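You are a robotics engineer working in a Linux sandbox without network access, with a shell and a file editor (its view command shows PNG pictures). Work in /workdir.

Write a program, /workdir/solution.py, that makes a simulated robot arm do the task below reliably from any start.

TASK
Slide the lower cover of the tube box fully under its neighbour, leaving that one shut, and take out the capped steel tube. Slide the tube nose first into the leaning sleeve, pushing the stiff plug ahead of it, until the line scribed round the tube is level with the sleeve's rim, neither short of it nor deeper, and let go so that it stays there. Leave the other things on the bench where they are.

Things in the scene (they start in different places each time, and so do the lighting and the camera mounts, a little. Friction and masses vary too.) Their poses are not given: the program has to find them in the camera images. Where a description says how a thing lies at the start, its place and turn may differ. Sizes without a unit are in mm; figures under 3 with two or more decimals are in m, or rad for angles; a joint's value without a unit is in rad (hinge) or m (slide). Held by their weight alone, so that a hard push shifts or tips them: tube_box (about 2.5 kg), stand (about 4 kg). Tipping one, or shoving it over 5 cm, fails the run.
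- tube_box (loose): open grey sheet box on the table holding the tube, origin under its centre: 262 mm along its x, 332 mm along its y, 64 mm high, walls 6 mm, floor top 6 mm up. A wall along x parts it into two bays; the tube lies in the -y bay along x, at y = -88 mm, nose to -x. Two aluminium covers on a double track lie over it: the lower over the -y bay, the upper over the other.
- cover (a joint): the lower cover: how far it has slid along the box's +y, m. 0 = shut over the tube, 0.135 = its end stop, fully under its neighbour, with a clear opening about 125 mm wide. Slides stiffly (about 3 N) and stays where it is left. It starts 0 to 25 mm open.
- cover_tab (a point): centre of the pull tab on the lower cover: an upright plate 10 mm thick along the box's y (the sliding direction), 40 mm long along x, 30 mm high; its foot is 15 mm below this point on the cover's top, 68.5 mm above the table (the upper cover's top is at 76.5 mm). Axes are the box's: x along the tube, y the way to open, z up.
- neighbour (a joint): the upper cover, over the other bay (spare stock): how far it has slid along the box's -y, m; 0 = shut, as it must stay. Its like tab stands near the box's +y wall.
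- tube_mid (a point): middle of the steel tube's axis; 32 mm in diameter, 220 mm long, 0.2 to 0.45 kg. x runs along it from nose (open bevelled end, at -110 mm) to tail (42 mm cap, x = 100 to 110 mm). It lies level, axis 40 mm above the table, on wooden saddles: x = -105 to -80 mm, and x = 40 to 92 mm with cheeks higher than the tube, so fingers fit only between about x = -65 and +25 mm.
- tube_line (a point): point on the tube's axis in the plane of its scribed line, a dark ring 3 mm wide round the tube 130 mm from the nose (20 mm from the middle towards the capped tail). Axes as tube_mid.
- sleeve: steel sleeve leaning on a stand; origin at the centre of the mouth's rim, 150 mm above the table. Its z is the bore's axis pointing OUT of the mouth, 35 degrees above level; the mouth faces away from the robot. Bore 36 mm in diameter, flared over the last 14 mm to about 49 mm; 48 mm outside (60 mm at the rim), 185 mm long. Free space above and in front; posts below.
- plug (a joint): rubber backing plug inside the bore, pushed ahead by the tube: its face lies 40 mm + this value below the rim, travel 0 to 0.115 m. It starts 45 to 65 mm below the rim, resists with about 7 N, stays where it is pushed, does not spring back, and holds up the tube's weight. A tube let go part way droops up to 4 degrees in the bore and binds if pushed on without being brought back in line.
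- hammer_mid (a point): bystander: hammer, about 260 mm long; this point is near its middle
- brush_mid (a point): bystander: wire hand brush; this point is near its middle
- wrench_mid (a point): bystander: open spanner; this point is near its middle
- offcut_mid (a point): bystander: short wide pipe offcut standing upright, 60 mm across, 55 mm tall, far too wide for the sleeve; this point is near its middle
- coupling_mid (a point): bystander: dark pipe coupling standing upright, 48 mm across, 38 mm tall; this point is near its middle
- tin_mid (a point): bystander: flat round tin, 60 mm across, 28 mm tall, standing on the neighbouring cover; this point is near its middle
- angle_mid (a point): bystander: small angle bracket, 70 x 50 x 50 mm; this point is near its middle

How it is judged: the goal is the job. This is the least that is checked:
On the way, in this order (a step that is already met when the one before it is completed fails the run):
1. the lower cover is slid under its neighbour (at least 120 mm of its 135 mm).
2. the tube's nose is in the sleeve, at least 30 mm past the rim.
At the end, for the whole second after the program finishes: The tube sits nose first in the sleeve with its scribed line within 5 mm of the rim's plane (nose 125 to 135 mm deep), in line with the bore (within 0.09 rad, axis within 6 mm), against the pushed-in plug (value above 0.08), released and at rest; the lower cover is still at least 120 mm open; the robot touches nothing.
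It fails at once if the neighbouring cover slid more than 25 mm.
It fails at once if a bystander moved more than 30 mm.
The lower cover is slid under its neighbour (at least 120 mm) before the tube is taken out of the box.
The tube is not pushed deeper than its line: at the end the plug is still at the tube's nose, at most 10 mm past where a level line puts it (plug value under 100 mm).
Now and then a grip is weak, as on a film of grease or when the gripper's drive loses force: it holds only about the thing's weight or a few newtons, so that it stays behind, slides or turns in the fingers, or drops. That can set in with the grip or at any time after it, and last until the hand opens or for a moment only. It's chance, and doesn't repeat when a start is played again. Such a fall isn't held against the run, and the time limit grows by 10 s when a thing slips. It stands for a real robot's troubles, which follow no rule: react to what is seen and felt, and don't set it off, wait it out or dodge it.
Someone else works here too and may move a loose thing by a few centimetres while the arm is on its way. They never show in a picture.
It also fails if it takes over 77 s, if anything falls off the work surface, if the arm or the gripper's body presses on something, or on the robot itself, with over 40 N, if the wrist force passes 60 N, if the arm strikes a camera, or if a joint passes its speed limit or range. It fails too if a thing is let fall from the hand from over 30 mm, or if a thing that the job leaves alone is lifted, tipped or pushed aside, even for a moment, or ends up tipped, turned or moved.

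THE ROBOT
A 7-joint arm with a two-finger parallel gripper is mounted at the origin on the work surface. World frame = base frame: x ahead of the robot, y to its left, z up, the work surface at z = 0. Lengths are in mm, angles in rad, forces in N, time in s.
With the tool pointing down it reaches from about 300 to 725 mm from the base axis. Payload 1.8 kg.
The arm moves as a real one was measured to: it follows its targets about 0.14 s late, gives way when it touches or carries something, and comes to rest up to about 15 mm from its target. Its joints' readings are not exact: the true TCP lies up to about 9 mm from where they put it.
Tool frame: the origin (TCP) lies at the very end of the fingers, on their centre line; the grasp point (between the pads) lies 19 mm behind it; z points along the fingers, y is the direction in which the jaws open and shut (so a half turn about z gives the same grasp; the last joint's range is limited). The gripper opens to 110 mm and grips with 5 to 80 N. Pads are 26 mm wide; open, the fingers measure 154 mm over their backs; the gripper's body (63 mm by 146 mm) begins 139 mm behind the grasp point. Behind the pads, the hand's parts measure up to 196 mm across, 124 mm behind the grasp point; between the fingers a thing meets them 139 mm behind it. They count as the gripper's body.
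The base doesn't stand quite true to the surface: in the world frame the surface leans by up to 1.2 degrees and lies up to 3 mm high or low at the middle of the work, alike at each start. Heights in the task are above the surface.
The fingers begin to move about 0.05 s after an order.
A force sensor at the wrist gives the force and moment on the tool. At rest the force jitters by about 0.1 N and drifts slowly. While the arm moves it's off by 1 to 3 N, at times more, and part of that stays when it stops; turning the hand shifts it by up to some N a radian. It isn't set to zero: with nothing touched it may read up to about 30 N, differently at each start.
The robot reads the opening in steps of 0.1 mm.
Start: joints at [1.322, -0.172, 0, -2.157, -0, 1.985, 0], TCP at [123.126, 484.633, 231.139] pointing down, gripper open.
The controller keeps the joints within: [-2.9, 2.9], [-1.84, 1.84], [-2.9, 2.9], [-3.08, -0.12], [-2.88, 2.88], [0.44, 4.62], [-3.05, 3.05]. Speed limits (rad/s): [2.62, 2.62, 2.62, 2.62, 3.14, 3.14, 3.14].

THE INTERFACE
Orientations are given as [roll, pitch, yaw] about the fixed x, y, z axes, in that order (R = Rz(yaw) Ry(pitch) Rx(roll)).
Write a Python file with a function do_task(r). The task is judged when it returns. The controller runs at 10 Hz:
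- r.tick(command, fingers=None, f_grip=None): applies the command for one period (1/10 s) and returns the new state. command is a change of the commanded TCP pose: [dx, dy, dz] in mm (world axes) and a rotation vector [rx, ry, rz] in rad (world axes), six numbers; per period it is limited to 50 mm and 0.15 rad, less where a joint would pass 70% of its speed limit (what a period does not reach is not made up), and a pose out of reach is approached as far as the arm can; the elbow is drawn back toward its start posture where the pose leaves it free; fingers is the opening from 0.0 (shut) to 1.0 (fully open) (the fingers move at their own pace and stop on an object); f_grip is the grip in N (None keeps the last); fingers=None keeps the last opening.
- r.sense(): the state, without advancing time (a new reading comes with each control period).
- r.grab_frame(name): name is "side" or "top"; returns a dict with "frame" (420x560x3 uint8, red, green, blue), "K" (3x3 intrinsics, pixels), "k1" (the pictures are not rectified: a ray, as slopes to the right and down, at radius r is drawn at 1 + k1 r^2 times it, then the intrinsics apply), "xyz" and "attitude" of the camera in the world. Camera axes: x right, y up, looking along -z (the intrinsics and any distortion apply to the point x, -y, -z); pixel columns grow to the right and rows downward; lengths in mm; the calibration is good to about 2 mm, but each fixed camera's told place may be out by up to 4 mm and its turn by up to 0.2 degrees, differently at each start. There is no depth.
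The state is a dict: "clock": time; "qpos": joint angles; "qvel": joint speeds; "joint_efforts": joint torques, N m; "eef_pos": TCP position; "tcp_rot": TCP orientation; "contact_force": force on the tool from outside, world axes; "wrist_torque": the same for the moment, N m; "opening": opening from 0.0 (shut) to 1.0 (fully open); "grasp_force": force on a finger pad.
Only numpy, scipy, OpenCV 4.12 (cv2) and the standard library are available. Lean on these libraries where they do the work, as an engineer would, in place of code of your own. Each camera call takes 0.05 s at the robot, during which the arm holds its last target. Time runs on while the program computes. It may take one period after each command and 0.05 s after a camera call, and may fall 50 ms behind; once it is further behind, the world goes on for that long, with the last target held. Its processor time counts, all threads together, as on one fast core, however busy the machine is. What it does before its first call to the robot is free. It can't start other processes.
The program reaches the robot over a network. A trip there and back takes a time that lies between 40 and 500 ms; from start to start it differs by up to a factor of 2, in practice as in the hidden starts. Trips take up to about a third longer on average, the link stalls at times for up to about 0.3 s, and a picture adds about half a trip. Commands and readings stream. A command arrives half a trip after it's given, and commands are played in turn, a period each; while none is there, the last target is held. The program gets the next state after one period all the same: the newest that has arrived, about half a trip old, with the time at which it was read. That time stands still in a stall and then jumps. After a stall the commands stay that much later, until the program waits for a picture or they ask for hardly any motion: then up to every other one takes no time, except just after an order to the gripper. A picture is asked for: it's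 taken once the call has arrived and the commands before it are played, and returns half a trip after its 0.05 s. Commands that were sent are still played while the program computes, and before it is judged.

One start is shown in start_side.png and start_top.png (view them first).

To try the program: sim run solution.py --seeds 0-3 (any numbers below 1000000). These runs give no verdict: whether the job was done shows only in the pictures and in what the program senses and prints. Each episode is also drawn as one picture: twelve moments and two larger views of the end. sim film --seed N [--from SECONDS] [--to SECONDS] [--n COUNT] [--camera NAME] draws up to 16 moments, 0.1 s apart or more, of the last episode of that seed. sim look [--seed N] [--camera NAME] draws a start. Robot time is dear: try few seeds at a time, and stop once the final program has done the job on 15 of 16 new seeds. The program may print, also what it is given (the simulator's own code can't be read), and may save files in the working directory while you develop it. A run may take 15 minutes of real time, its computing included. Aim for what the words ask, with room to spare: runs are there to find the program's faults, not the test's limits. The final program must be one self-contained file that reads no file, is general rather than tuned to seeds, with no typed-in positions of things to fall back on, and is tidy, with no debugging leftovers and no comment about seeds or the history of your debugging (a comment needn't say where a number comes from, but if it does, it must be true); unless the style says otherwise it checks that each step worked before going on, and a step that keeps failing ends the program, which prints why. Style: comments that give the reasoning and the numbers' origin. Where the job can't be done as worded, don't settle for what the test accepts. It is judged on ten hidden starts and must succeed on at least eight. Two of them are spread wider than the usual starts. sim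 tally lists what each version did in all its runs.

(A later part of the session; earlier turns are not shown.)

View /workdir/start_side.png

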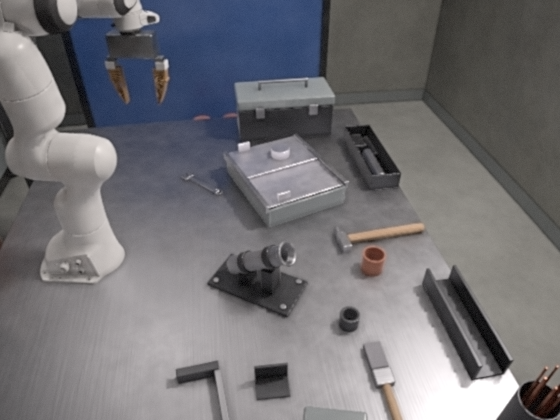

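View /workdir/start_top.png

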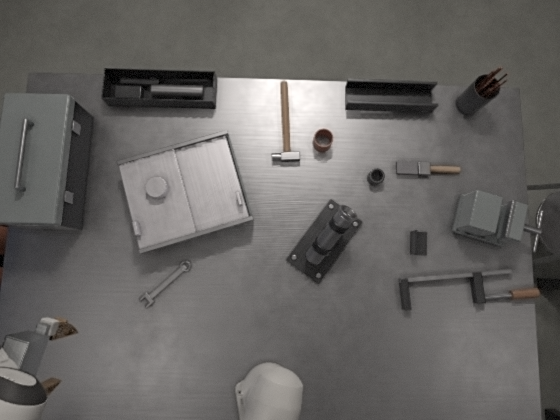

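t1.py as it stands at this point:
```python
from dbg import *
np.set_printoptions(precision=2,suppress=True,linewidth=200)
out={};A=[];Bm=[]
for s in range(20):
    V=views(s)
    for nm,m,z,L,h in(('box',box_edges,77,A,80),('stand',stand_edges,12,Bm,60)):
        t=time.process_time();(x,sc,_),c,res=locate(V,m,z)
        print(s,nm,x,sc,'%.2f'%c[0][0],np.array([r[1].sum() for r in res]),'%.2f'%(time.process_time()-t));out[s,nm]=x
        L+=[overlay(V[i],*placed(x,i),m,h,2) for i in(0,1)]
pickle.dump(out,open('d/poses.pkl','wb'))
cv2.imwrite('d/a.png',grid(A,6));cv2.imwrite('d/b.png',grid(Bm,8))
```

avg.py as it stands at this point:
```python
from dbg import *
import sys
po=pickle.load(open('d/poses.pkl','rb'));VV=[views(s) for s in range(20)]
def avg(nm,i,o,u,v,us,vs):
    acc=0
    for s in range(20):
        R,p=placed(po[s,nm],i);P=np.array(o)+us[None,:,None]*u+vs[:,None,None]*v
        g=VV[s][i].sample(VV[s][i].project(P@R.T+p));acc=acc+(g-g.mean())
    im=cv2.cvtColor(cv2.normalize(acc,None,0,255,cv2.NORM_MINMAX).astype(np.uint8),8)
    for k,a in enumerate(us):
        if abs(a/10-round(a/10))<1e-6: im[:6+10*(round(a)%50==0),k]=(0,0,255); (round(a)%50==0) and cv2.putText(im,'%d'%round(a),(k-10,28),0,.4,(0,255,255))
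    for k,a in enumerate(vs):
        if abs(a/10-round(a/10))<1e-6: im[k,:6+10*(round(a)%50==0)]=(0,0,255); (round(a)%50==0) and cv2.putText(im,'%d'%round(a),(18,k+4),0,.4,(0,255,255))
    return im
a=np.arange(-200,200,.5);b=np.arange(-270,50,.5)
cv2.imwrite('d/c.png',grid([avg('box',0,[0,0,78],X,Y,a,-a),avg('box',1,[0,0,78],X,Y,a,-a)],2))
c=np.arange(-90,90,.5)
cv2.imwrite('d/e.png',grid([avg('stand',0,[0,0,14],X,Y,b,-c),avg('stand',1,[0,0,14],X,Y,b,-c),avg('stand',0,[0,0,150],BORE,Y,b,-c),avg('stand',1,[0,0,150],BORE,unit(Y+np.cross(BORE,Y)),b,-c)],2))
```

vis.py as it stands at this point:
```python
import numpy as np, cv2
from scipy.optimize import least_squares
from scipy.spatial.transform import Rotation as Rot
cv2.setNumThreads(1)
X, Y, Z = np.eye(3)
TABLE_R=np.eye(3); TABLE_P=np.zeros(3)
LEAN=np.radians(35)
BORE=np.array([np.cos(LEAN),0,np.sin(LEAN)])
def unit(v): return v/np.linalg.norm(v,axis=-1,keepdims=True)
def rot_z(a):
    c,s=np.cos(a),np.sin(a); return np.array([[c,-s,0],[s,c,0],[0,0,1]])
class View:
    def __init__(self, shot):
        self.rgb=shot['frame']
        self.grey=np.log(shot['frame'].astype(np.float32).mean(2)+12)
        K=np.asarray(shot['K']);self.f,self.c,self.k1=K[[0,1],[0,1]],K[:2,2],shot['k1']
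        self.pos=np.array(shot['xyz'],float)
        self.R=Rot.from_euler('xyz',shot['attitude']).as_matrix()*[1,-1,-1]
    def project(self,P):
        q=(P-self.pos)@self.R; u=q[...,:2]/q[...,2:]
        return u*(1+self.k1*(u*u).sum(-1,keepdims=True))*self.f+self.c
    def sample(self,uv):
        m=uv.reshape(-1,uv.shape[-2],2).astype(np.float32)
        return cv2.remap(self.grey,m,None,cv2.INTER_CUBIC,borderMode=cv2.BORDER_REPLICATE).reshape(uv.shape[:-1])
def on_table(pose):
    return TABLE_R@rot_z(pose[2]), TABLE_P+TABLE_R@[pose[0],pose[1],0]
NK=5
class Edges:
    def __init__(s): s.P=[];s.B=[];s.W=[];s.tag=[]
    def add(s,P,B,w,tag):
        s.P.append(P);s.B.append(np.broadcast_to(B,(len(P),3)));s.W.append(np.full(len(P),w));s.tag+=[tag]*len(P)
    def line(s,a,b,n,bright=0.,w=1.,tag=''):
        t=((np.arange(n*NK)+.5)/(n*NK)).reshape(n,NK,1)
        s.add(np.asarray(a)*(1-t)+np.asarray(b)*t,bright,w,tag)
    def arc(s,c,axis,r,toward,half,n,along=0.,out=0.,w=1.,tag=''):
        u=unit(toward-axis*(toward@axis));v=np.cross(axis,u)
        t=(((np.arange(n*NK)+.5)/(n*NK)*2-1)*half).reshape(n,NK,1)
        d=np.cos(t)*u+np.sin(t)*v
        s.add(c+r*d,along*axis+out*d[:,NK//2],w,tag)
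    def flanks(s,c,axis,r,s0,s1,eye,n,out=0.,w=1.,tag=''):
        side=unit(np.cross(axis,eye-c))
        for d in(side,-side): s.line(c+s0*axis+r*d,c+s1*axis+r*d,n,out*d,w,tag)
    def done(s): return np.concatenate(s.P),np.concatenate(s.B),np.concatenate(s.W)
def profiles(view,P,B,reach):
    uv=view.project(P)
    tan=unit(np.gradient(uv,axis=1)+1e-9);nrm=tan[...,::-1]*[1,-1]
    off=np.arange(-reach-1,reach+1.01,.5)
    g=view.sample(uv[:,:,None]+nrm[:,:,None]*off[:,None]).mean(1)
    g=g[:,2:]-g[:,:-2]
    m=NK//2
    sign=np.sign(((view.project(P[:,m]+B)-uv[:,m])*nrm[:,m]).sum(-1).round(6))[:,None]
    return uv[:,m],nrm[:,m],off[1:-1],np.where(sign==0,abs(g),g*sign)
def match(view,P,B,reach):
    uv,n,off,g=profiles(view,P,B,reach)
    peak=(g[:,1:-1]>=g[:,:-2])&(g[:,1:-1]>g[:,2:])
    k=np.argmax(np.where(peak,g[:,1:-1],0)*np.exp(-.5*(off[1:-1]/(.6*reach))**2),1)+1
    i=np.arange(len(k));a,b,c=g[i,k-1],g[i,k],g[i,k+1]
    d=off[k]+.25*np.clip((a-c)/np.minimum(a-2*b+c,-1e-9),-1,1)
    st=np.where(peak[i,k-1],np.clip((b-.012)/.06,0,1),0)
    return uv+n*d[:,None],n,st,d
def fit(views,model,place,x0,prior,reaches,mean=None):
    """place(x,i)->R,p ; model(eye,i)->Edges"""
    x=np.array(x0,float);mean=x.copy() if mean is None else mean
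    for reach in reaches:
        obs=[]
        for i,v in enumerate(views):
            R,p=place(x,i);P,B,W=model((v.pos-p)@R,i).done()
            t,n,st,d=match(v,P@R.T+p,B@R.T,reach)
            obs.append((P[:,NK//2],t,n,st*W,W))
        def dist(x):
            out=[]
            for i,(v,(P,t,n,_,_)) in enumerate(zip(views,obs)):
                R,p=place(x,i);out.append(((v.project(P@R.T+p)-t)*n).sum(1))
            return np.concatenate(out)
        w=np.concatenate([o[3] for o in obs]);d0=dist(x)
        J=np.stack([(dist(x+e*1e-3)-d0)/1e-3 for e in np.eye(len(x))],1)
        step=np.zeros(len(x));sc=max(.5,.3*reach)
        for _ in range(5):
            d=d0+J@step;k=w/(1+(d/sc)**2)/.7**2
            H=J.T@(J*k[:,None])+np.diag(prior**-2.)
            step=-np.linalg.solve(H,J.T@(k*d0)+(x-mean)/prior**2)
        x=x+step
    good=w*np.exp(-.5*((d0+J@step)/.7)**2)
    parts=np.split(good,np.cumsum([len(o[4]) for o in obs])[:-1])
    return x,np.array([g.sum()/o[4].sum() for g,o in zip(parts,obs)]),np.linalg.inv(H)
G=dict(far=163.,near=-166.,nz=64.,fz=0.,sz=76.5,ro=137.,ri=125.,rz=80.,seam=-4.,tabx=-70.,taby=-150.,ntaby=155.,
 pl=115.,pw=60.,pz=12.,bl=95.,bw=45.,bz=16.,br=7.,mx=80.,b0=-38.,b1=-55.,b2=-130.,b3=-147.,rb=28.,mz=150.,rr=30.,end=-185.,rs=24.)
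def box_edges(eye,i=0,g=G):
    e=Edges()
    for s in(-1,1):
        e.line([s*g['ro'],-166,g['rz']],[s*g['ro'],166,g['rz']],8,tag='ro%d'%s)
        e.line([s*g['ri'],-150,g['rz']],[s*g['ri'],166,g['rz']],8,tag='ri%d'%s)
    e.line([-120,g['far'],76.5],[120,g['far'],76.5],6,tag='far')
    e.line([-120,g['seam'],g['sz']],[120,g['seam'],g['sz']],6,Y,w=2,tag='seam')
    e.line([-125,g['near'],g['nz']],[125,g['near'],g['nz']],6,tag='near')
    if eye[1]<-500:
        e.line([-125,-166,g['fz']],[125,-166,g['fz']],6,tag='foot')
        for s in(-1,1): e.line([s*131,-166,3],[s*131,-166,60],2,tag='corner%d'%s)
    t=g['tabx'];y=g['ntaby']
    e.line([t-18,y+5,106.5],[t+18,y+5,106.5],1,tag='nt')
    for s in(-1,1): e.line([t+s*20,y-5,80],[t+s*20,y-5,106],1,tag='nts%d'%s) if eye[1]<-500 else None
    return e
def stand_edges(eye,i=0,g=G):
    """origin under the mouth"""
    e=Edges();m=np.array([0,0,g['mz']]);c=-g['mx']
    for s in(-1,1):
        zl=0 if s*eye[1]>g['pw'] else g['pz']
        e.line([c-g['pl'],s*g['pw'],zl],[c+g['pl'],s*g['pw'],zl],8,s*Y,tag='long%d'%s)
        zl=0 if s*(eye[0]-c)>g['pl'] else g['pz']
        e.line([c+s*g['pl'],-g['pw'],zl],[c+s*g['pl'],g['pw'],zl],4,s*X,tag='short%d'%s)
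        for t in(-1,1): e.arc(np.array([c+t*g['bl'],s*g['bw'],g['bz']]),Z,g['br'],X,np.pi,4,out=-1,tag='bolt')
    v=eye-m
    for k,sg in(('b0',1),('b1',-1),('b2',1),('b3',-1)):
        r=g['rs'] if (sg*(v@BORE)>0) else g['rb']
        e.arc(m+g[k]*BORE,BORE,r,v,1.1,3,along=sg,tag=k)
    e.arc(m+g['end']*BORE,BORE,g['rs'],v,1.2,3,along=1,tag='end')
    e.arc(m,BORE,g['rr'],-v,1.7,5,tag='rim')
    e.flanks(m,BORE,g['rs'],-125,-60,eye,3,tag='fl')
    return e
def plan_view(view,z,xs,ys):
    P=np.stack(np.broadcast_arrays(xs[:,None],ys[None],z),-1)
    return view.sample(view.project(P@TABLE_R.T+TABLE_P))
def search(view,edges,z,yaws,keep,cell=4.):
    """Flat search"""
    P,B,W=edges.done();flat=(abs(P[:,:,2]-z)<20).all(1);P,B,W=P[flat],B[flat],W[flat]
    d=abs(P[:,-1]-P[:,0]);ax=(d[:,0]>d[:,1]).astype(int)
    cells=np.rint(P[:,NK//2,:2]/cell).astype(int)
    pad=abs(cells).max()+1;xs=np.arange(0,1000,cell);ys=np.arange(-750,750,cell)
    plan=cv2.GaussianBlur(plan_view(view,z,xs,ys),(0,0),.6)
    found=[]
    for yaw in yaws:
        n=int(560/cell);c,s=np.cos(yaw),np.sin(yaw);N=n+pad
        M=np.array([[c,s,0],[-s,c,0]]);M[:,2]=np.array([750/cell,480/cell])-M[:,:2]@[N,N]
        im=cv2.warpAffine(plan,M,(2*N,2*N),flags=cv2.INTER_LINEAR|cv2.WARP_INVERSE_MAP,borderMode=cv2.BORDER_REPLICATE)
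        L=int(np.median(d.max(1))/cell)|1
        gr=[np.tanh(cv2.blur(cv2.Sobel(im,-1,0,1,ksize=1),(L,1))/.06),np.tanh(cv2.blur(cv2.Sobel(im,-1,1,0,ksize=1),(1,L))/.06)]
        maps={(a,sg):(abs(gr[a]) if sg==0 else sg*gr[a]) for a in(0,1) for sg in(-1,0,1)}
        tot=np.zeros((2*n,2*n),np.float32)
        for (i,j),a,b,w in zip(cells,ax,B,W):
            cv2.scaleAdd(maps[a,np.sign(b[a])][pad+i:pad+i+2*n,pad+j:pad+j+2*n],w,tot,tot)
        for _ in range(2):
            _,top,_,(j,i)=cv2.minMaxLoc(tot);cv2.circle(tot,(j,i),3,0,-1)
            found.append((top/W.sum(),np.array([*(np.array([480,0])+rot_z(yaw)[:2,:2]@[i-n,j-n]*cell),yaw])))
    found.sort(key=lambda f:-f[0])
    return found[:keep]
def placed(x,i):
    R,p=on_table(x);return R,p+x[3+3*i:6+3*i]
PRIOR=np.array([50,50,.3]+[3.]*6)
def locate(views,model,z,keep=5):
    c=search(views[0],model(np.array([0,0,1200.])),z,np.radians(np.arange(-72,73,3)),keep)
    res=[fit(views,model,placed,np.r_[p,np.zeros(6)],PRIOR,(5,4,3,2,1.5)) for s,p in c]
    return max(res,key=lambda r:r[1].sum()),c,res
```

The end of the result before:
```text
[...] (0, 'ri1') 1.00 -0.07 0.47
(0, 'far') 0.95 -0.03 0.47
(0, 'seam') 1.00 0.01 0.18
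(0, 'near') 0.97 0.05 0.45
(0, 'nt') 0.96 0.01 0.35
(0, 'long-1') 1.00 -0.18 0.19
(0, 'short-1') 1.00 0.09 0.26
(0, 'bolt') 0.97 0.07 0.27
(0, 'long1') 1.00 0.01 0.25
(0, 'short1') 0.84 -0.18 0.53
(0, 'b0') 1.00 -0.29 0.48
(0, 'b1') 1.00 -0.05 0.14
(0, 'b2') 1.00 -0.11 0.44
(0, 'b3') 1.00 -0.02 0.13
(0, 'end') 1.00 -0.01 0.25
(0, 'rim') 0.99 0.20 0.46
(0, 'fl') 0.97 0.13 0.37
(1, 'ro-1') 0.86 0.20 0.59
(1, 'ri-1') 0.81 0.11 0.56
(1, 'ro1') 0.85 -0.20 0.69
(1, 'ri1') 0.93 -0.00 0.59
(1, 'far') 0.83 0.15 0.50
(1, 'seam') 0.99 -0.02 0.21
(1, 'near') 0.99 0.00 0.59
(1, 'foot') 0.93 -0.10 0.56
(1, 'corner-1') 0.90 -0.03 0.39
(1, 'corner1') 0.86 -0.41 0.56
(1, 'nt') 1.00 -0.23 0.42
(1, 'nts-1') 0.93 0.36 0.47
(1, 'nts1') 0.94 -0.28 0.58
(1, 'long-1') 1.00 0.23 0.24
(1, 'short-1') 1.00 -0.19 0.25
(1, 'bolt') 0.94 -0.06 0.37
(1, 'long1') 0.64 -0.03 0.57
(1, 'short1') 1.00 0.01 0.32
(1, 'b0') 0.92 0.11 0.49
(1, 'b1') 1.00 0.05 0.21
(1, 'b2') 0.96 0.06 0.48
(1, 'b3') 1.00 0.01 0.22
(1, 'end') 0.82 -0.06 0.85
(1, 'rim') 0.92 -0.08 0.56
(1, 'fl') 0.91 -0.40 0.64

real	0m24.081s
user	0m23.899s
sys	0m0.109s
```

```bash
cd /workdir; python3 - <<'E'
s=open('vis.py').read()
import re
s=s.replace("TABLE_R=np.eye(3); TABLE_P=np.zeros(3)","TABLE_R=Rot.from_rotvec(np.radians([.8,-.17,0])).as_matrix(); TABLE_P=np.array([500,0,-1.9])-TABLE_R@[500,0,0]")
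s=s.replace("def box_edges","G.update(far=162.4,near=-162,nz=65,fz=-1,sz=72,ro=138.4,ri=125.1,rz=78,seam=-.5,tabx=-70.5,ntaby=150,pl=114.5,pw=59.5,pz=9.1,bl=95,bw=45,bz=15.8,br=7.3,mx=85.5,b0=-40.5,b1=-61,b2=-125.2,b3=-146.2,rb=25.3,rr=26.3,rs=24.5)\ndef box_edges")
open('vis.py','w').write(s)
E
export OMP_NUM_THREADS=1; python3 t1.py | cut -c1-120 | head -12; python3 avg.py
cat > exp1.py <<'E'
import pickle
class Arm:
    def __init__(s,r):
        s.r=r;s.s=r.sense();s.p=np.array(s.s['eef_pos']);s.R=Rot.from_euler('xyz',s.s['tcp_rot']);s.log=[];s.pics=[];s.tag=''
    def step(s,p,R,**k):
        s.s=s.r.tick(np.r_[p-s.p,(R*s.R.inv()).as_rotvec()],**k);s.p=p;s.R=R;s.log.append((s.tag,p,R.as_rotvec(),s.s))
    def move(s,p,R=None,v=250,w=.8,lin=False,**k):
        R=s.R if R is None else R;p0,R0=s.p,s.R;rv=(R*R0.inv()).as_rotvec()
        n=int(max(np.linalg.norm(p-p0)/v,np.linalg.norm(rv)/w)*10*(1 if lin else 1.5))+2
        for i in range(1,n+1):
            t=i/n;t=t if lin else t*t*(3-2*t);s.step(p0+(p-p0)*t,Rot.from_rotvec(rv*t)*R0,**k)
    def wait(s,n,**k):
        for i in range(n):s.step(s.p,s.R,**k)
    def fix(s,p,R):
        for i in range(2):
            s.wait(6);s.move(s.p+p-s.s['eef_pos'],R*Rot.from_euler('xyz',s.s['tcp_rot']).inv()*s.R)
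        s.wait(5)
    def pic(s):
        sh=[s.r.grab_frame(n) for n in('top','side')];s.pics.append((s.tag,sh,s.r.sense()));return [View(a) for a in sh]
def do_task(r):
    a=Arm(r);V=a.pic()
    xb=locate(V,box_edges,77)[0][0];xs=locate(V,stand_edges,12)[0][0];print(xb,xs)
    R,p=on_table(xb);D=Rot.from_matrix(R@np.diag([1,-1,-1]));B=lambda *q:p+R@np.array(q,float)
    try:
        a.tag='go';a.move(B(-70,-185,150),D,fingers=0);a.tag='fix';a.fix(B(-70,-185,150),D);V=a.pic()
        x2=fit(V,box_edges,placed,xb,PRIOR,(5,4,3,2));print(x2[:2])
        a.tag='down';a.move(a.p+[0,0,-66],v=100);a.wait(6);a.pic();f0=a.s['contact_force']
        a.tag='push'
        for i in range(70):
            a.step(a.p+R@Y*(5 if i<25 else 2),a.R)
            if (f0-a.s['contact_force'])@R@Y>10:break
        a.tag='hold';a.wait(6);a.pic()
        a.tag='back';a.move(a.p-R@Y*30);a.move(a.p+Z*80);a.move(B(-5,-92,150),fingers=.55);a.fix(B(-5,-92,150),D);a.pic()
        a.tag='away';a.move(B(-200,100,230));a.wait(3);a.pic()
    finally: pickle.dump((a.log,a.pics,xb,xs),open('/workdir/d/e1.pkl','wb'))
E
cat vis.py exp1.py > run1.py; sim run run1.py --seeds 0
python3 - <<'E'
import pickle,numpy as np
from vis import *
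np.set_printoptions(precision=1,suppress=True,linewidth=200)
log,pics,xb,xs=pickle.load(open('d/e1.pkl','rb'));R,p=on_table(xb);f0=log[0][3]['contact_force']
for t,c,rv,s in log[:190]:print(t,'%.2f'%s['clock'],(c-p)@R,(s['eef_pos']-p)@R,np.degrees((Rot.from_euler('xyz',s['tcp_rot'])*Rot.from_rotvec(rv).inv()).as_rotvec()),(s['contact_force']-f0)@R,'%.2f'%s['opening'])
E
```

View /workdir/d/e.png

```text
0 box [473.44 224.45   0.2    0.91   1.43  -0.65  -0.93  -1.43   0.16] [0.94 0.77] 0.94 [1.72 1.71 1.19 1.06 1.72] 0.18
0 stand [ 465.39 -186.43   -0.61    0.03   -0.11    0.82   -0.07    0.09   -2.33] [0.91 0.79] 0.94 [1.69 1.69 1.69 1.69 
1 box [485.32 316.06   0.5   -0.67   1.66   1.18   0.68  -1.65  -2.51] [0.85 0.72] 0.89 [1.57 1.54 1.57 1.41 1.54] 0.18
1 stand [ 554.48 -273.06   -0.45   -0.84    2.51   -0.36    0.85   -2.5    -1.47] [0.93 0.83] 0.90 [1.76 1.75 0.86 1.76 
2 box [548.63 283.48   0.26  -1.88  -0.4   -0.81   1.88   0.36   3.01] [0.91 0.8 ] 0.90 [1.7  1.68 1.69 1.7  1.31] 0.19
2 stand [470.72 -97.01  -0.35  -2.1   -2.12   0.77   2.1    2.14  -0.91] [0.9  0.75] 0.90 [1.64 1.64 1.64 1.64 1.64] 0.2
3 box [536.   209.02  -0.25  -0.39  -0.18  -3.28   0.39   0.24  -0.15] [0.83 0.76] 0.87 [1.6  1.17 1.6  1.19 1.59] 0.18
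3 stand [ 543.64 -272.05   -0.18   -1.37   -2.98    1.33    1.4     3.06   -1.45] [0.83 0.78] 0.89 [1.61 1.61 1.6  1.61 
4 box [476.99 150.83   0.26  -1.2    0.24  -1.34   1.21  -0.2   -1.44] [0.85 0.82] 0.90 [1.67 1.36 1.67 1.67 1.25] 0.26
4 stand [ 583.1  -216.14   -0.52   -0.57    1.09   -0.65    0.61   -1.01   -1.17] [0.93 0.83] 0.90 [1.77 1.77 1.77 1.77 
5 box [472.7  330.65  -0.17   1.14  -0.55  -0.58  -1.19   0.51   3.78] [0.88 0.82] 0.88 [1.68 1.7  1.7  1.6  1.7 ] 0.28
5 stand [ 577.74 -213.25   -0.24   -0.45   -1.14    0.1     0.44    1.15    0.14] [0.93 0.78] 0.94 [1.7  1.7  1.7  1.7  
seed 0: ran (24.47 s, 0.59 s of it while the program computed)
  peaks (forces smoothed over 0.04 s; joint_speed as a share of its limit): {'wrist_N': 5.35, 'joint_speed': 0.17}
  printed:
    [ 4.73378928e+02  2.24564154e+02  1.97566084e-01  9.71413609e-01
      1.31807776e+00 -6.64073886e-01 -9.69855299e-01 -1.30683728e+00
      1.31161814e-01] [ 4.65334684e+02 -1.86609845e+02 -6.08048512e-01  4.74446218e-02
      1.53425611e-02  8.10048616e-01 -5.04984883e-02  5.01853667e-03
     -2.01173529e+00]
    (array([ 4.73468371e+02,  2.24025141e+02,  1.97966976e-01,  1.03026417e+00,
            1.54571456e+00, -6.37562837e-01, -1.02987253e+00, -1.54342002e+00,
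            6.06335867e-01]), array([0.71201999, 0.75250549]))
seed 0 drawn, picture: /workdir/pics/film_21_0.png
1 run
go 0.90 [-289.8  325.4  227.1] [-290.4  326.6  227.3] [-0.  -0.   0.2] [0. 0. 0.] 1.00
go 1.00 [-288.3  321.8  226.6] [-290.2  326.6  227.3] [-0.   0.   0.6] [ 0.   0.1 -0.4] 0.74
go 1.09 [-285.8  316.   225.7] [-289.4  325.9  227. ] [-0.   0.   1.2] [-0.2  0.4  0.1] 0.40
go 1.20 [-282.4  308.1  224.5] [-287.6  323.5  225.6] [-0.2  0.1  1.9] [ 0.4  0.9 -0.2] 0.06
go 1.30 [-278.2  298.3  223. ] [-284.8  319.2  222.9] [-0.5  0.3  2.6] [-1.3  0.6 -0.2] 0.01
go 1.40 [-273.2  286.7  221.3] [-280.8  312.2  219.8] [-0.9  0.5  3.2] [ 0.1  1.9 -0.8] 0.00
go 1.49 [-267.5  273.4  219.3] [-276.2  303.7  217.4] [-1.1  0.7  3.8] [ 0.4  1.2 -0.2] 0.00
go 1.59 [-261.1  258.7  217. ] [-270.6  292.5  215.6] [-1.2  0.9  4.2] [-0.2  1.5  0.4] 0.00
go 1.69 [-254.2  242.6  214.6] [-264.9  279.4  214.1] [-1.1  1.1  4.5] [-0.   0.  -0.8] 0.00
go 1.80 [-246.7  225.2  212. ] [-257.9  263.1  212.4] [-1.1  1.3  4.6] [-0.7  1.3 -0.5] 0.00
go 1.90 [-238.8  206.8  209.2] [-250.6  246.4  210.4] [-1.   1.3  4.9] [ 0.6 -0.  -0. ] 0.00
go 2.00 [-230.4  187.5  206.3] [-242.7  228.3  208.1] [-1.   1.3  5.1] [ 0.2 -0.1  0.4] 0.00
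go 2.10 [-221.8  167.3  203.2] [-234.4  209.2  205.4] [-1.   1.4  5.3] [-0.1  0.4  1. ] 0.00
go 2.20 [-212.8  146.6  200.1] [-225.7  189.1  202.4] [-1.   1.4  5.5] [-1.5 -0.2  0.2] 0.00
go 2.30 [-203.6  125.3  196.9] [-216.8  168.2  199.4] [-1.   1.4  5.6] [0.5 1.5 0.9] 0.00
go 2.40 [-194.3  103.6  193.6] [-207.6  146.8  196.3] [-0.9  1.4  5.8] [ 0.3 -0.2 -1.2] 0.00
go 2.50 [-184.9   81.8  190.3] [-198.4  124.9  193.1] [-0.9  1.5  5.8] [-0.5  0.  -0.6] 0.00
go 2.60 [-175.5   59.9  187. ] [-189.1  102.8  189.9] [-0.8  1.5  5.8] [-0.5 -1.2 -0.3] 0.00
go 2.70 [-166.1   38.   183.7] [-179.8   80.5  186.7] [-0.7  1.4  5.7] [ 0.5  1.  -1.4] 0.00
go 2.80 [-156.7   16.4  180.4] [-170.6   58.3  183.4] [-0.6  1.4  5.5] [ 1.7 -0.5 -1.9] 0.00
go 2.89 [-147.6   -4.9  177.2] [-162.2   38.3  180.4] [-0.5  1.4  5.4] [ 0.2 -2.   0.7] 0.00
go 3.00 [-138.6  -25.7  174.1] [-152.5   14.9  177. ] [-0.4  1.3  4.8] [-0.9 -2.5  0.7] 0.00
go 3.10 [-130.   -45.8  171. ] [-144.2   -6.   174.4] [-0.3  1.2  4.3] [2.2 0.9 0.4] 0.00
go 3.20 [-121.6  -65.2  168.1] [-136.6  -26.2  172.7] [-0.  1.  4.] [ 0.1 -1.3 -0.4] 0.00
go 3.29 [-113.7  -83.6  165.3] [-130.2  -44.   171.8] [0.3 0.7 4. ] [ 1.  -1.  -0.5] 0.00
go 3.40 [-106.2 -100.9  162.7] [-122.9  -63.9  170.4] [0.7 0.5 3.5] [-0.2 -1.5  1. ] 0.00
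go 3.50 [ -99.3 -117.   160.3] [-117.   -81.2  167.4] [1.  0.3 3.3] [ 1.7 -0.5 -1. ] 0.00
go 3.60 [ -92.9 -131.8  158. ] [-111.7  -97.7  163.3] [1.1 0.1 3. ] [-0.3 -0.4 -1.7] 0.00
go 3.69 [ -87.2 -145.   156. ] [-106.6 -112.3  160.1] [1.  0.  2.9] [ 0.2 -1.8 -0. ] 0.00
go 3.79 [ -82.2 -156.7  154.3] [-100.6 -127.5  157.5] [ 0.7 -0.1  2.6] [ 0.6 -1.8  0.1] 0.00
go 3.90 [ -78.  -166.5  152.8] [ -94.3 -142.9  155.4] [ 0.4 -0.2  2.2] [ 0.9 -1.7 -1.5] 0.00
go 4.00 [ -74.6 -174.4  151.6] [ -89.1 -155.7  153.7] [-0.  -0.2  1.9] [-0.1 -0.2 -0.4] 0.00
go 4.10 [ -72.1 -180.2  150.7] [ -84.8 -166.1  152.2] [-0.3 -0.2  1.5] [ 1.  -1.8 -0.1] 0.00
go 4.20 [ -70.5 -183.8  150.2] [ -81.5 -174.1  150.8] [-0.3 -0.1  1. ] [ 1.3 -1.9  0.5] 0.00
go 4.30 [ -70. -185.  150.] [ -79.  -180.   149.6] [-0.3 -0.1  0.4] [ 1.  -1.5  0.1] 0.00
fix 4.40 [ -70. -185.  150.] [ -77.5 -183.6  148.8] [-0.4  0.   0. ] [ 0.3 -0.9 -0.1] 0.00
fix 4.50 [ -70. -185.  150.] [ -76.8 -184.8  148.4] [-0.4  0.1 -0.2] [ 0.9 -1.1 -0.2] 0.00
fix 4.60 [ -70. -185.  150.] [ -76.6 -184.5  148.4] [-0.4  0.1 -0.2] [ 1.  -0.7 -0.2] 0.00
fix 4.70 [ -70. -185.  150.] [ -76.5 -183.9  148.6] [-0.4  0.1 -0.2] [ 0.4 -0.8 -0. ] 0.00
fix 4.80 [ -70. -185.  150.] [ -76.4 -183.6  148.9] [-0.4  0.1 -0.2] [ 0.7 -0.8 -0.3] 0.00
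fix 4.90 [ -70. -185.  150.] [ -76.4 -183.6  149.1] [-0.4  0.1 -0.2] [ 0.8 -0.9 -0.2] 0.00
fix 5.00 [ -66.8 -185.7  150.4] [ -76.4 -183.7  149.2] [-0.7  0.1 -0.3] [ 0.5 -0.8 -0.1] 0.00
fix 5.10 [ -63.6 -186.4  150.9] [ -75.8 -183.6  149.4] [-0.8  0.1 -0.4] [ 0.  -0.7 -0.7] 0.00
fix 5.20 [ -63.6 -186.4  150.9] [ -73.9 -184.   149.9] [-0.5  0.  -0.3] [ 0.3 -1.5 -0.6] 0.00
fix 5.30 [ -63.6 -186.4  150.9] [ -71.9 -184.9  150.2] [-0.5  0.  -0.3] [ 1.1 -1.2 -0.4] 0.00
fix 5.40 [ -63.6 -186.4  150.9] [ -70.8 -185.6  150.1] [-0.5  0.  -0.3] [ 0.5 -0.5 -0.6] 0.00
fix 5.50 [ -63.6 -186.4  150.9] [ -70.5 -185.7  149.8] [-0.5  0.1 -0.3] [ 0.4 -1.  -0.3] 0.00
fix 5.60 [ -63.6 -186.4  150.9] [ -70.5 -185.6  149.6] [-0.5  0.1 -0.2] [ 0.4 -1.1 -0.4] 0.00
fix 5.70 [ -63.6 -186.4  150.9] [ -70.5 -185.5  149.5] [-0.6  0.1 -0.2] [ 0.5 -0.8 -0.2] 0.00
fix 5.80 [ -63.4 -186.2  151.1] [ -70.5 -185.5  149.7] [-0.6  0.2 -0.2] [ 0.7 -0.9 -0.3] 0.00
fix 5.90 [ -63.1 -186.   151.3] [ -70.4 -185.4  149.9] [-0.6  0.2 -0.3] [ 0.6 -1.1 -0.1] 0.00
fix 6.00 [ -63.1 -186.   151.3] [ -70.3 -185.3  150.1] [-0.6  0.1 -0.3] [ 1.1 -0.8  0. ] 0.00
fix 6.10 [ -63.1 -186.   151.3] [ -70.2 -185.2  150.2] [-0.6  0.1 -0.2] [ 0.8 -0.6 -0.1] 0.00
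fix 6.19 [ -63.1 -186.   151.3] [ -70.2 -185.2  150.3] [-0.6  0.1 -0.2] [ 0.6 -0.9 -0.5] 0.00
fix 6.30 [ -63.1 -186.   151.3] [ -70.2 -185.2  150.3] [-0.6  0.1 -0.2] [ 0.6 -0.9 -0.3] 0.00
fix 6.40 [ -63.1 -186.   151.3] [ -70.2 -185.2  150.3] [-0.6  0.1 -0.2] [ 0.6 -0.9 -0.4] 0.00
down 6.72 [ -63.1 -186.   149.8] [ -70.2 -185.4  150.2] [-0.6  0.1 -0.2] [ 0.8 -1.  -0.1] 0.00
down 6.83 [ -63.1 -186.   145.6] [ -70.  -185.4  150. ] [-0.6  0.1 -0.3] [ 0.8 -0.9 -0. ] 0.00
down 6.92 [ -63.2 -186.1  139.3] [ -69.1 -185.4  149. ] [-0.6  0.1 -0.2] [ 0.1 -0.4  0.5] 0.00
down 7.03 [ -63.2 -186.2  131.5] [ -67.6 -185.7  146.4] [-0.6 -0.  -0.2] [ 0.6 -1.2  0.3] 0.00
down 7.12 [ -63.3 -186.3  122.8] [ -65.7 -186.1  141.5] [-0.6 -0.  -0.2] [ 0.4 -0.6  1.3] 0.00
down 7.22 [ -63.3 -186.5  113.9] [ -64.5 -186.4  133.9] [-0.6 -0.  -0.2] [ 1.  -0.7  0.2] 0.00
down 7.33 [ -63.4 -186.6  105.2] [ -64.2 -186.6  124.6] [-0.7  0.  -0.2] [ 1.7 -0.7  0.1] 0.00
down 7.42 [ -63.4 -186.7   97.4] [ -64.4 -186.7  114.8] [-0.7  0.1 -0.2] [ 0.1 -0.2  0.1] 0.00
down 7.53 [ -63.4 -186.7   91.1] [ -64.7 -186.8  105.6] [-0.7  0.2 -0.2] [ 1.  -0.4 -0.5] 0.00
down 7.62 [ -63.5 -186.8   86.9] [ -64.9 -186.9   97.7] [-0.7  0.3 -0.2] [ 0.3 -0.7 -1.2] 0.00
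down 7.72 [ -63.5 -186.8   85.3] [ -65.1 -187.    91.6] [-0.7  0.3 -0.2] [ 0.2 -0.4 -0.9] 0.00
down 7.82 [ -63.5 -186.8   85.3] [ -65.3 -187.1   87.9] [-0.8  0.4 -0.2] [ 1.  -0.4 -0.6] 0.00
down 7.92 [ -63.5 -186.8   85.3] [ -65.3 -187.2   86. ] [-0.8  0.5 -0.2] [ 0.8 -0.5  0. ] 0.00
down 8.03 [ -63.5 -186.8   85.3] [ -65.2 -187.3   85.9] [-0.8  0.4 -0.2] [ 0.8 -1.  -0.2] 0.00
down 8.12 [ -63.5 -186.8   85.3] [ -65.1 -187.3   85.9] [-0.8  0.4 -0.2] [ 0.7 -0.8 -0. ] 0.00
down 8.22 [ -63.5 -186.8   85.3] [ -65.1 -187.3   86. ] [-0.8  0.4 -0.2] [ 0.7 -0.9  0.1] 0.00
down 8.32 [ -63.5 -186.8   85.3] [ -65.1 -187.3   86. ] [-0.8  0.4 -0.2] [ 0.7 -1.2 -0. ] 0.00
push 8.66 [ -63.5 -181.8   85.3] [ -65.  -187.3   86. ] [-0.8  0.4 -0.2] [ 0.6 -1.4 -0.3] 0.00
push 8.76 [ -63.5 -176.8   85.3] [ -64.8 -185.9   86.1] [-0.7  0.4 -0.1] [ 1.6 -1.2  0. ] 0.00
push 8.86 [ -63.5 -171.8   85.3] [ -64.3 -182.3   86.1] [-0.7  0.4  0.2] [ 0.2 -1.1 -1.1] 0.00
push 8.96 [ -63.5 -166.8   85.3] [ -63.8 -177.4   86. ] [-0.6  0.4  0.6] [ 0.3 -1.8 -0.2] 0.00
push 9.06 [ -63.5 -161.8   85.3] [ -63.4 -172.5   85.8] [-0.6  0.4  1. ] [-0.1 -1.2  0.1] 0.00
push 9.16 [ -63.5 -156.8   85.3] [ -63.4 -167.9   85.5] [-0.6  0.5  1.2] [ 1.1 -1.   0. ] 0.00
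push 9.25 [ -63.5 -151.8   85.3] [ -63.3 -163.8   85.2] [-0.6  0.5  1.2] [ 0.7 -1.   0.1] 0.00
push 9.36 [ -63.5 -146.8   85.3] [ -63.3 -159.1   84.9] [-0.6  0.5  1.2] [ 1.  -0.6 -0.2] 0.00
push 9.45 [ -63.5 -141.8   85.3] [ -63.2 -155.1   84.7] [-0.6  0.5  1.2] [ 0.8 -0.9  0.2] 0.00
push 9.56 [ -63.5 -136.8   85.3] [ -63.  -150.5   84.5] [-0.7  0.6  1.2] [ 1.1 -0.8 -0.2] 0.00
push 9.66 [ -63.5 -131.8   85.3] [ -63.  -147.6   84.4] [-0.7  0.6  1.1] [ 0.5 -3.4  0.6] 0.00
push 9.76 [ -63.5 -126.8   85.3] [ -63.  -146.2   84.3] [-0.7  0.6  1. ] [ 0.  -4.1  0.9] 0.00
push 9.85 [ -63.5 -121.8   85.3] [ -62.9 -144.3   84.3] [-0.8  0.6  0.9] [-0.3 -3.9  1.6] 0.00
push 9.96 [ -63.5 -116.8   85.3] [ -62.8 -140.7   84.2] [-0.8  0.6  0.9] [-0.9 -3.9  0.9] 0.00
push 10.06 [ -63.5 -111.8   85.3] [ -62.7 -136.2   84.1] [-0.9  0.6  0.9] [ 0.  -3.   1.3] 0.00
push 10.16 [ -63.5 -106.8   85.3] [ -62.6 -131.2   84.1] [-1.   0.6  0.9] [-0.5 -3.   0.7] 0.00
push 10.26 [ -63.5 -101.8   85.3] [ -62.6 -126.1   84. ] [-1.   0.5  0.9] [-1.1 -3.3  1.2] 0.00
push 10.36 [-63.5 -96.8  85.3] [ -62.6 -121.1   83.9] [-1.1  0.5  1. ] [-0.2 -4.4  1.8] 0.00
push 10.46 [-63.5 -91.8  85.3] [ -62.6 -116.2   83.9] [-1.1  0.5  1. ] [ 0.1 -3.6  1.7] 0.00
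push 10.56 [-63.5 -86.8  85.3] [ -62.6 -111.3   83.8] [-1.1  0.5  1. ] [ 0.2 -3.9  2.4] 0.00
push 10.66 [-63.5 -81.8  85.3] [ -62.7 -106.3   83.8] [-1.1  0.5  1. ] [ 0.6 -4.7  2.6] 0.00
push 10.76 [-63.5 -76.8  85.3] [ -62.7 -101.4   83.8] [-1.1  0.4  1. ] [-0.6 -4.3  3. ] 0.00
push 10.85 [-63.5 -71.8  85.3] [-62.7 -96.8  83.8] [-1.1  0.4  1. ] [-0.3 -4.3  1.7] 0.00
push 10.96 [-63.5 -66.8  85.3] [-62.7 -91.4  83.8] [-1.1  0.4  1. ] [ 1.1 -4.   1.6] 0.00
push 11.06 [-63.5 -61.8  85.3] [-62.8 -86.5  83.8] [-1.1  0.3  1. ] [ 1.1 -3.8  1.8] 0.00
push 11.16 [-63.5 -59.8  85.3] [-62.8 -81.5  83.8] [-1.1  0.2  1. ] [ 0.2 -3.1  0.8] 0.00
push 11.26 [-63.5 -57.8  85.3] [-62.8 -76.9  83.9] [-1.1  0.2  1. ] [ 0.7 -3.9  0.8] 0.00
push 11.35 [-63.5 -55.8  85.3] [-62.9 -73.7  83.9] [-1.1  0.1  1. ] [ 0.9 -3.4  0.2] 0.00
push 11.46 [-63.5 -53.8  85.3] [-62.9 -71.2  84. ] [-1.   0.1  1. ] [ 1.7 -3.8 -0.3] 0.00
push 11.56 [-63.5 -51.8  85.3] [-62.9 -69.6  84. ] [-1.   0.   0.9] [ 1.2 -3.7  0. ] 0.00
push 11.66 [-63.5 -49.8  85.3] [-63. -68.  84.] [-1.   0.   0.9] [ 1.5 -4.   0.3] 0.00
push 11.76 [-63.5 -47.8  85.3] [-63.  -66.2  84. ] [-1.  -0.   0.9] [ 1.6 -4.   0.2] 0.00
push 11.86 [-63.5 -45.8  85.3] [-63.1 -64.3  84.1] [-1.  -0.1  0.9] [ 1.2 -3.8  0.2] 0.00
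push 11.96 [-63.5 -43.8  85.3] [-63.2 -62.3  84.1] [-1.  -0.1  0.9] [ 2.3 -3.9 -0.2] 0.00
push 12.06 [-63.5 -41.8  85.3] [-63.3 -60.3  84.1] [-1.  -0.1  0.9] [ 1.9 -3.3 -0.3] 0.00
push 12.16 [-63.5 -39.8  85.3] [-63.3 -58.3  84.1] [-1.  -0.1  0.9] [ 1.9 -3.4 -0.4] 0.00
push 12.26 [-63.5 -37.8  85.3] [-63.4 -56.3  84.2] [-1.  -0.2  0.9] [ 1.9 -3.   0.1] 0.00
push 12.36 [-63.5 -35.8  85.3] [-63.6 -54.4  84.2] [-0.9 -0.2  0.9] [ 2.1 -3.3  0.2] 0.00
push 12.46 [-63.5 -33.8  85.3] [-63.7 -52.4  84.2] [-0.9 -0.2  0.9] [ 1.3 -3.2  0.8] 0.00
push 12.55 [-63.5 -31.8  85.3] [-63.8 -50.6  84.3] [-0.9 -0.2  0.9] [ 1.7 -3.2  0.9] 0.00
push 12.66 [-63.5 -29.8  85.3] [-64.  -48.5  84.4] [-0.9 -0.3  0.9] [ 1.9 -3.7  0.8] 0.00
push 12.76 [-63.5 -27.8  85.3] [-64.2 -46.5  84.5] [-0.9 -0.3  0.9] [ 1.4 -3.6  0.8] 0.00
push 12.86 [-63.5 -25.8  85.3] [-64.3 -44.5  84.6] [-0.9 -0.3  0.9] [ 1.4 -3.6  0.2] 0.00
push 12.96 [-63.5 -23.8  85.3] [-64.5 -42.6  84.7] [-0.9 -0.3  0.9] [ 1.7 -3.8  0.9] 0.00
push 13.05 [-63.5 -21.8  85.3] [-64.6 -40.7  84.9] [-0.9 -0.3  0.9] [ 1.4 -3.9  0.7] 0.00
push 13.16 [-63.5 -19.8  85.3] [-64.8 -38.6  85. ] [-0.9 -0.3  0.9] [ 1.5 -3.7  0.8] 0.00
push 13.26 [-63.5 -17.8  85.3] [-64.9 -36.6  85.2] [-0.9 -0.4  0.9] [ 1.4 -3.5  0.4] 0.00
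push 13.36 [-63.5 -15.8  85.3] [-65.1 -34.6  85.3] [-0.8 -0.4  0.9] [ 1.5 -3.7  0.3] 0.00
push 13.46 [-63.5 -13.8  85.3] [-65.2 -32.7  85.5] [-0.8 -0.4  0.9] [ 1.3 -3.8  0.7] 0.00
push 13.56 [-63.5 -11.8  85.3] [-65.3 -31.9  85.5] [-0.8 -0.4  0.8] [ 1.2 -6.1  0.6] 0.00
push 13.66 [-63.5  -9.8  85.3] [-65.4 -31.6  85.5] [-0.8 -0.4  0.7] [ 1.3 -6.2  0.5] 0.00
push 13.76 [-63.5  -7.8  85.3] [-65.6 -30.7  85.5] [-0.8 -0.4  0.7] [ 1.2 -5.9  0.4] 0.00
push 13.86 [-63.5  -5.8  85.3] [-65.9 -29.   85.5] [-0.8 -0.4  0.6] [ 0.7 -6.   0.4] 0.00
push 13.95 [-63.5  -3.8  85.3] [-66.1 -27.   85.5] [-0.8 -0.4  0.6] [ 0.1 -5.8  0.8] 0.00
push 14.05 [-63.5  -1.8  85.3] [-66.4 -24.8  85.5] [-0.8 -0.4  0.6] [ 0.5 -5.3  0.6] 0.00
push 14.16 [-63.5   0.2  85.3] [-66.6 -22.5  85.5] [-0.8 -0.4  0.6] [ 0.7 -5.4  0.8] 0.00
push 14.26 [-63.5   2.2  85.3] [-66.7 -20.5  85.5] [-0.8 -0.4  0.6] [ 0.5 -6.2  0.5] 0.00
push 14.36 [-63.5   4.2  85.3] [-66.8 -18.6  85.4] [-0.8 -0.4  0.6] [ 0.3 -6.2  0.8] 0.00
push 14.46 [-63.5   6.2  85.3] [-66.8 -16.7  85.4] [-0.8 -0.4  0.6] [ 0.4 -6.3  0.9] 0.00
push 14.56 [-63.5   8.2  85.3] [-66.9 -14.7  85.4] [-0.8 -0.4  0.6] [ 0.4 -6.3  1.1] 0.00
push 14.66 [-63.5  10.2  85.3] [-66.9 -12.7  85.4] [-0.7 -0.4  0.6] [-0.2 -6.1  0.9] 0.00
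push 14.75 [-63.5  12.2  85.3] [-66.9 -10.9  85.4] [-0.7 -0.4  0.6] [ 0.  -6.3  1.2] 0.00
push 14.86 [-63.5  14.2  85.3] [-66.9  -8.7  85.4] [-0.7 -0.4  0.6] [-0.3 -6.3  0.8] 0.00
push 14.96 [-63.5  16.2  85.3] [-66.8  -6.6  85.4] [-0.7 -0.4  0.6] [-0.1 -6.   1.5] 0.00
push 15.06 [-63.5  18.2  85.3] [-66.8  -4.6  85.4] [-0.7 -0.4  0.6] [ 0.  -5.7  1.5] 0.00
push 15.16 [-63.5  20.2  85.3] [-66.8  -2.6  85.4] [-0.7 -0.4  0.6] [-0.3 -5.7  1.1] 0.00
push 15.26 [-63.5  22.2  85.3] [-66.7  -0.5  85.3] [-0.7 -0.5  0.6] [-0.1 -6.2  1.1] 0.00
push 15.35 [-63.5  24.2  85.3] [-66.7   1.3  85.3] [-0.7 -0.5  0.6] [ 0.1 -6.5  1. ] 0.00
push 15.46 [-63.5  26.2  85.3] [-66.6   3.5  85.3] [-0.7 -0.5  0.6] [ 0.4 -5.7  1.7] 0.00
push 15.55 [-63.5  28.2  85.3] [-66.6   5.4  85.3] [-0.6 -0.5  0.6] [-0.2 -6.7  1. ] 0.00
hold 15.66 [-63.5  28.2  85.3] [-66.5   7.6  85.3] [-0.6 -0.5  0.6] [ 0.8 -6.5  0.9] 0.00
hold 15.76 [-63.5  28.2  85.3] [-66.5   9.6  85.3] [-0.6 -0.5  0.6] [ 0.8 -5.9  1.4] 0.00
hold 15.86 [-63.5  28.2  85.3] [-66.4  10.9  85.3] [-0.6 -0.5  0.6] [ 0.2 -5.7  1.2] 0.00
hold 15.96 [-63.5  28.2  85.3] [-66.4  11.4  85.3] [-0.6 -0.5  0.6] [ 0.1 -5.7  1.3] 0.00
hold 16.06 [-63.5  28.2  85.3] [-66.4  11.5  85.3] [-0.6 -0.5  0.6] [ 0.3 -6.   1.3] 0.00
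hold 16.16 [-63.5  28.2  85.3] [-66.4  11.5  85.3] [-0.6 -0.5  0.6] [ 0.2 -5.8  1.2] 0.00
back 16.62 [-63.5  20.4  85.3] [-66.4  11.5  85.3] [-0.6 -0.4  0.6] [-0.  -5.5  1.3] 0.00
back 16.71 [-63.5   6.   85.3] [-66.2  10.8  85.3] [-0.6 -0.4  0.5] [-0.2 -1.6  0.7] 0.00
back 16.82 [-63.5  -1.8  85.3] [-65.4   8.1  85.3] [-0.5 -0.4  0.1] [ 0.9 -0.   0.3] 0.00
back 16.92 [-63.4  -1.7  91.3] [-63.8   2.7  85.4] [-0.5 -0.4 -0.2] [ 0.7 -1.  -0.8] 0.00
back 17.02 [-63.4  -1.6 106.1] [-62.4  -2.3  85.5] [-0.4 -0.3 -0.5] [ 0.7 -1.5 -0. ] 0.00
back 17.12 [-63.3  -1.3 125.3] [-62.7  -4.5  87.7] [-0.5 -0.  -0.6] [ 0.8 -0.9 -0.7] 0.00
back 17.22 [-63.1  -1.  144.6] [-62.7  -4.4  96.9] [-0.7  0.4 -0.6] [ 0.7 -1.4 -2.6] 0.00
back 17.32 [-63.1  -0.9 159.4] [-61.3  -3.6 113.8] [-0.8  0.6 -0.5] [ 0.4 -0.5 -1.1] 0.00
back 17.42 [-63.   -0.8 165.3] [-59.6  -2.7 134.2] [-0.7  0.4 -0.5] [ 0.4 -0.6 -1.5] 0.00
back 17.52 [-60.5  -4.7 164.7] [-58.4  -2.1 151.6] [-0.5 -0.  -0.5] [ 1.5  0.7 -0.4] 0.01
back 17.62 [-54.  -15.  162.9] [-57.7  -2.5 160.9] [-0.3 -0.4 -0.5] [0.9 0.5 1. ] 0.27
back 17.72 [-44.7 -29.6 160.5] [-56.4  -6.1 162.4] [-0.1 -0.4 -0.5] [-1.3  0.9 -0.5] 0.51
back 17.82 [-34.  -46.4 157.7] [-54.5 -14.6 161.5] [ 0.1 -0.3 -0.4] [ 0.4 -0.4  0. ] 0.54
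back 17.92 [-23.4 -63.1 154.9] [-50.1 -28.3 159.9] [ 0.2 -0.  -0.4] [ 0.8  1.1 -0.3] 0.55
back 18.01 [-14.1 -77.7 152.4] [-42.5 -43.6 158.1] [ 0.4  0.  -0.5] [-0.5  0.3 -0.8] 0.55
back 18.12 [ -7.5 -88.1 150.7] [-31.8 -62.4 155.5] [ 0.5  0.  -0.6] [ 0.8 -0.9 -0.5] 0.55
back 18.22 [ -5. -92. 150.] [-22.6 -77.4 152.5] [ 0.5  0.1 -0.7] [-0.2 -3.2 -0.2] 0.55
back 18.31 [ -5. -92. 150.] [-16.5 -86.7 149.9] [ 0.4  0.2 -0.8] [ 1.3 -2.3  0.2] 0.55
back 18.41 [ -5. -92. 150.] [-12.7 -90.9 147.8] [ 0.2  0.3 -0.8] [ 0.9 -1.6  0.2] 0.55
back 18.52 [ -5. -92. 150.] [-11.2 -91.  146.8] [ 0.2  0.4 -0.7] [ 0.7 -0.9 -0.3] 0.55
back 18.62 [ -5. -92. 150.] [-10.9 -90.3 146.9] [ 0.2  0.3 -0.7] [ 0.7 -0.6 -0. ] 0.55
back 18.72 [ -5. -92. 150.] [-10.7 -89.7 147.1] [ 0.2  0.3 -0.6] [ 0.7 -0.8 -0. ] 0.55
back 18.82 [ -5. -92. 150.] [-10.7 -89.2 147.1] [ 0.2  0.3 -0.5] [ 0.6 -0.3 -0.1] 0.55
back 18.91 [ -2.2 -93.4 151.4] [-10.6 -88.9 147.2] [ 0.5  0.4 -0.6] [ 0.8 -1.  -0.3] 0.55
back 19.01 [  0.7 -94.8 152.9] [-10.  -88.8 147.8] [ 0.9  0.4 -0.8] [ 0.2 -1.3 -0.8] 0.55
back 19.12 [  0.7 -94.8 152.9] [ -7.6 -88.8 149.5] [ 0.9  0.1 -0.8] [ 0.2 -1.   0.4] 0.55
back 19.22 [  0.7 -94.8 152.9] [ -5.3 -88.8 151. ] [ 0.9 -0.1 -0.8] [ 0.4 -0.5  0.5] 0.55
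back 19.32 [  0.7 -94.8 152.9] [ -4.1 -88.8 151.5] [ 0.9 -0.1 -0.8] [ 0.6 -1.  -0.3] 0.55
back 19.42 [  0.7 -94.8 152.9] [ -3.9 -88.9 151.2] [ 0.9 -0.1 -0.8] [ 0.6 -1.  -0.1] 0.55
back 19.52 [  0.7 -94.8 152.9] [ -3.9 -89.  150.9] [ 0.8 -0.1 -0.8] [ 0.6 -0.9 -0. ] 0.55
back 19.62 [  0.7 -94.8 152.9] [ -4.  -89.1 150.7] [ 0.8 -0.1 -0.8] [ 0.8 -0.8 -0.1] 0.55
back 19.72 [  0.2 -96.3 152.5] [ -4.  -89.1 150.7] [ 1.1 -0.3 -0.9] [ 0.6 -0.7  0.1] 0.55
back 19.82 [ -0.4 -97.8 152.1] [ -3.9 -89.7 150.7] [ 1.4 -0.5 -0.9] [ 0.4 -1.   0.1] 0.55
back 19.92 [ -0.4 -97.8 152.1] [ -4.1 -90.8 150.4] [ 1.1 -0.4 -0.8] [ 0.6 -1.1 -0. ] 0.55
back 20.01 [ -0.4 -97.8 152.1] [ -4.2 -91.5 150.1] [ 1.  -0.4 -0.8] [ 0.6 -0.7 -0.3] 0.55
back 20.12 [ -0.4 -97.8 152.1] [ -4.  -91.8 149.8] [ 0.9 -0.3 -0.8] [ 0.7 -0.7  0. ] 0.55
back 20.22 [ -0.4 -97.8 152.1] [ -3.9 -91.8 149.7] [ 0.9 -0.3 -0.7] [ 0.6 -0.7  0. ] 0.55
back 20.32 [ -0.4 -97.8 152.1] [ -3.8 -91.8 149.7] [ 0.9 -0.3 -0.7] [ 0.8 -0.8  0.1] 0.55
away 20.66 [ -2.  -96.2 152.7] [ -3.8 -91.9 149.7] [ 0.9 -0.3 -0.7] [ 0.7 -0.9 -0.3] 0.55
away 20.76 [ -6.5 -91.7 154.5] [ -4.1 -91.5 149.6] [ 0.9 -0.3 -0.7] [ 0.7 -1.1 -0.5] 0.55
away 20.86 [-13.7 -84.5 157.3] [ -5.1 -89.7 149.4] [ 0.8 -0.1 -0.5] [ 0.9 -1.8  0.1] 0.55
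```

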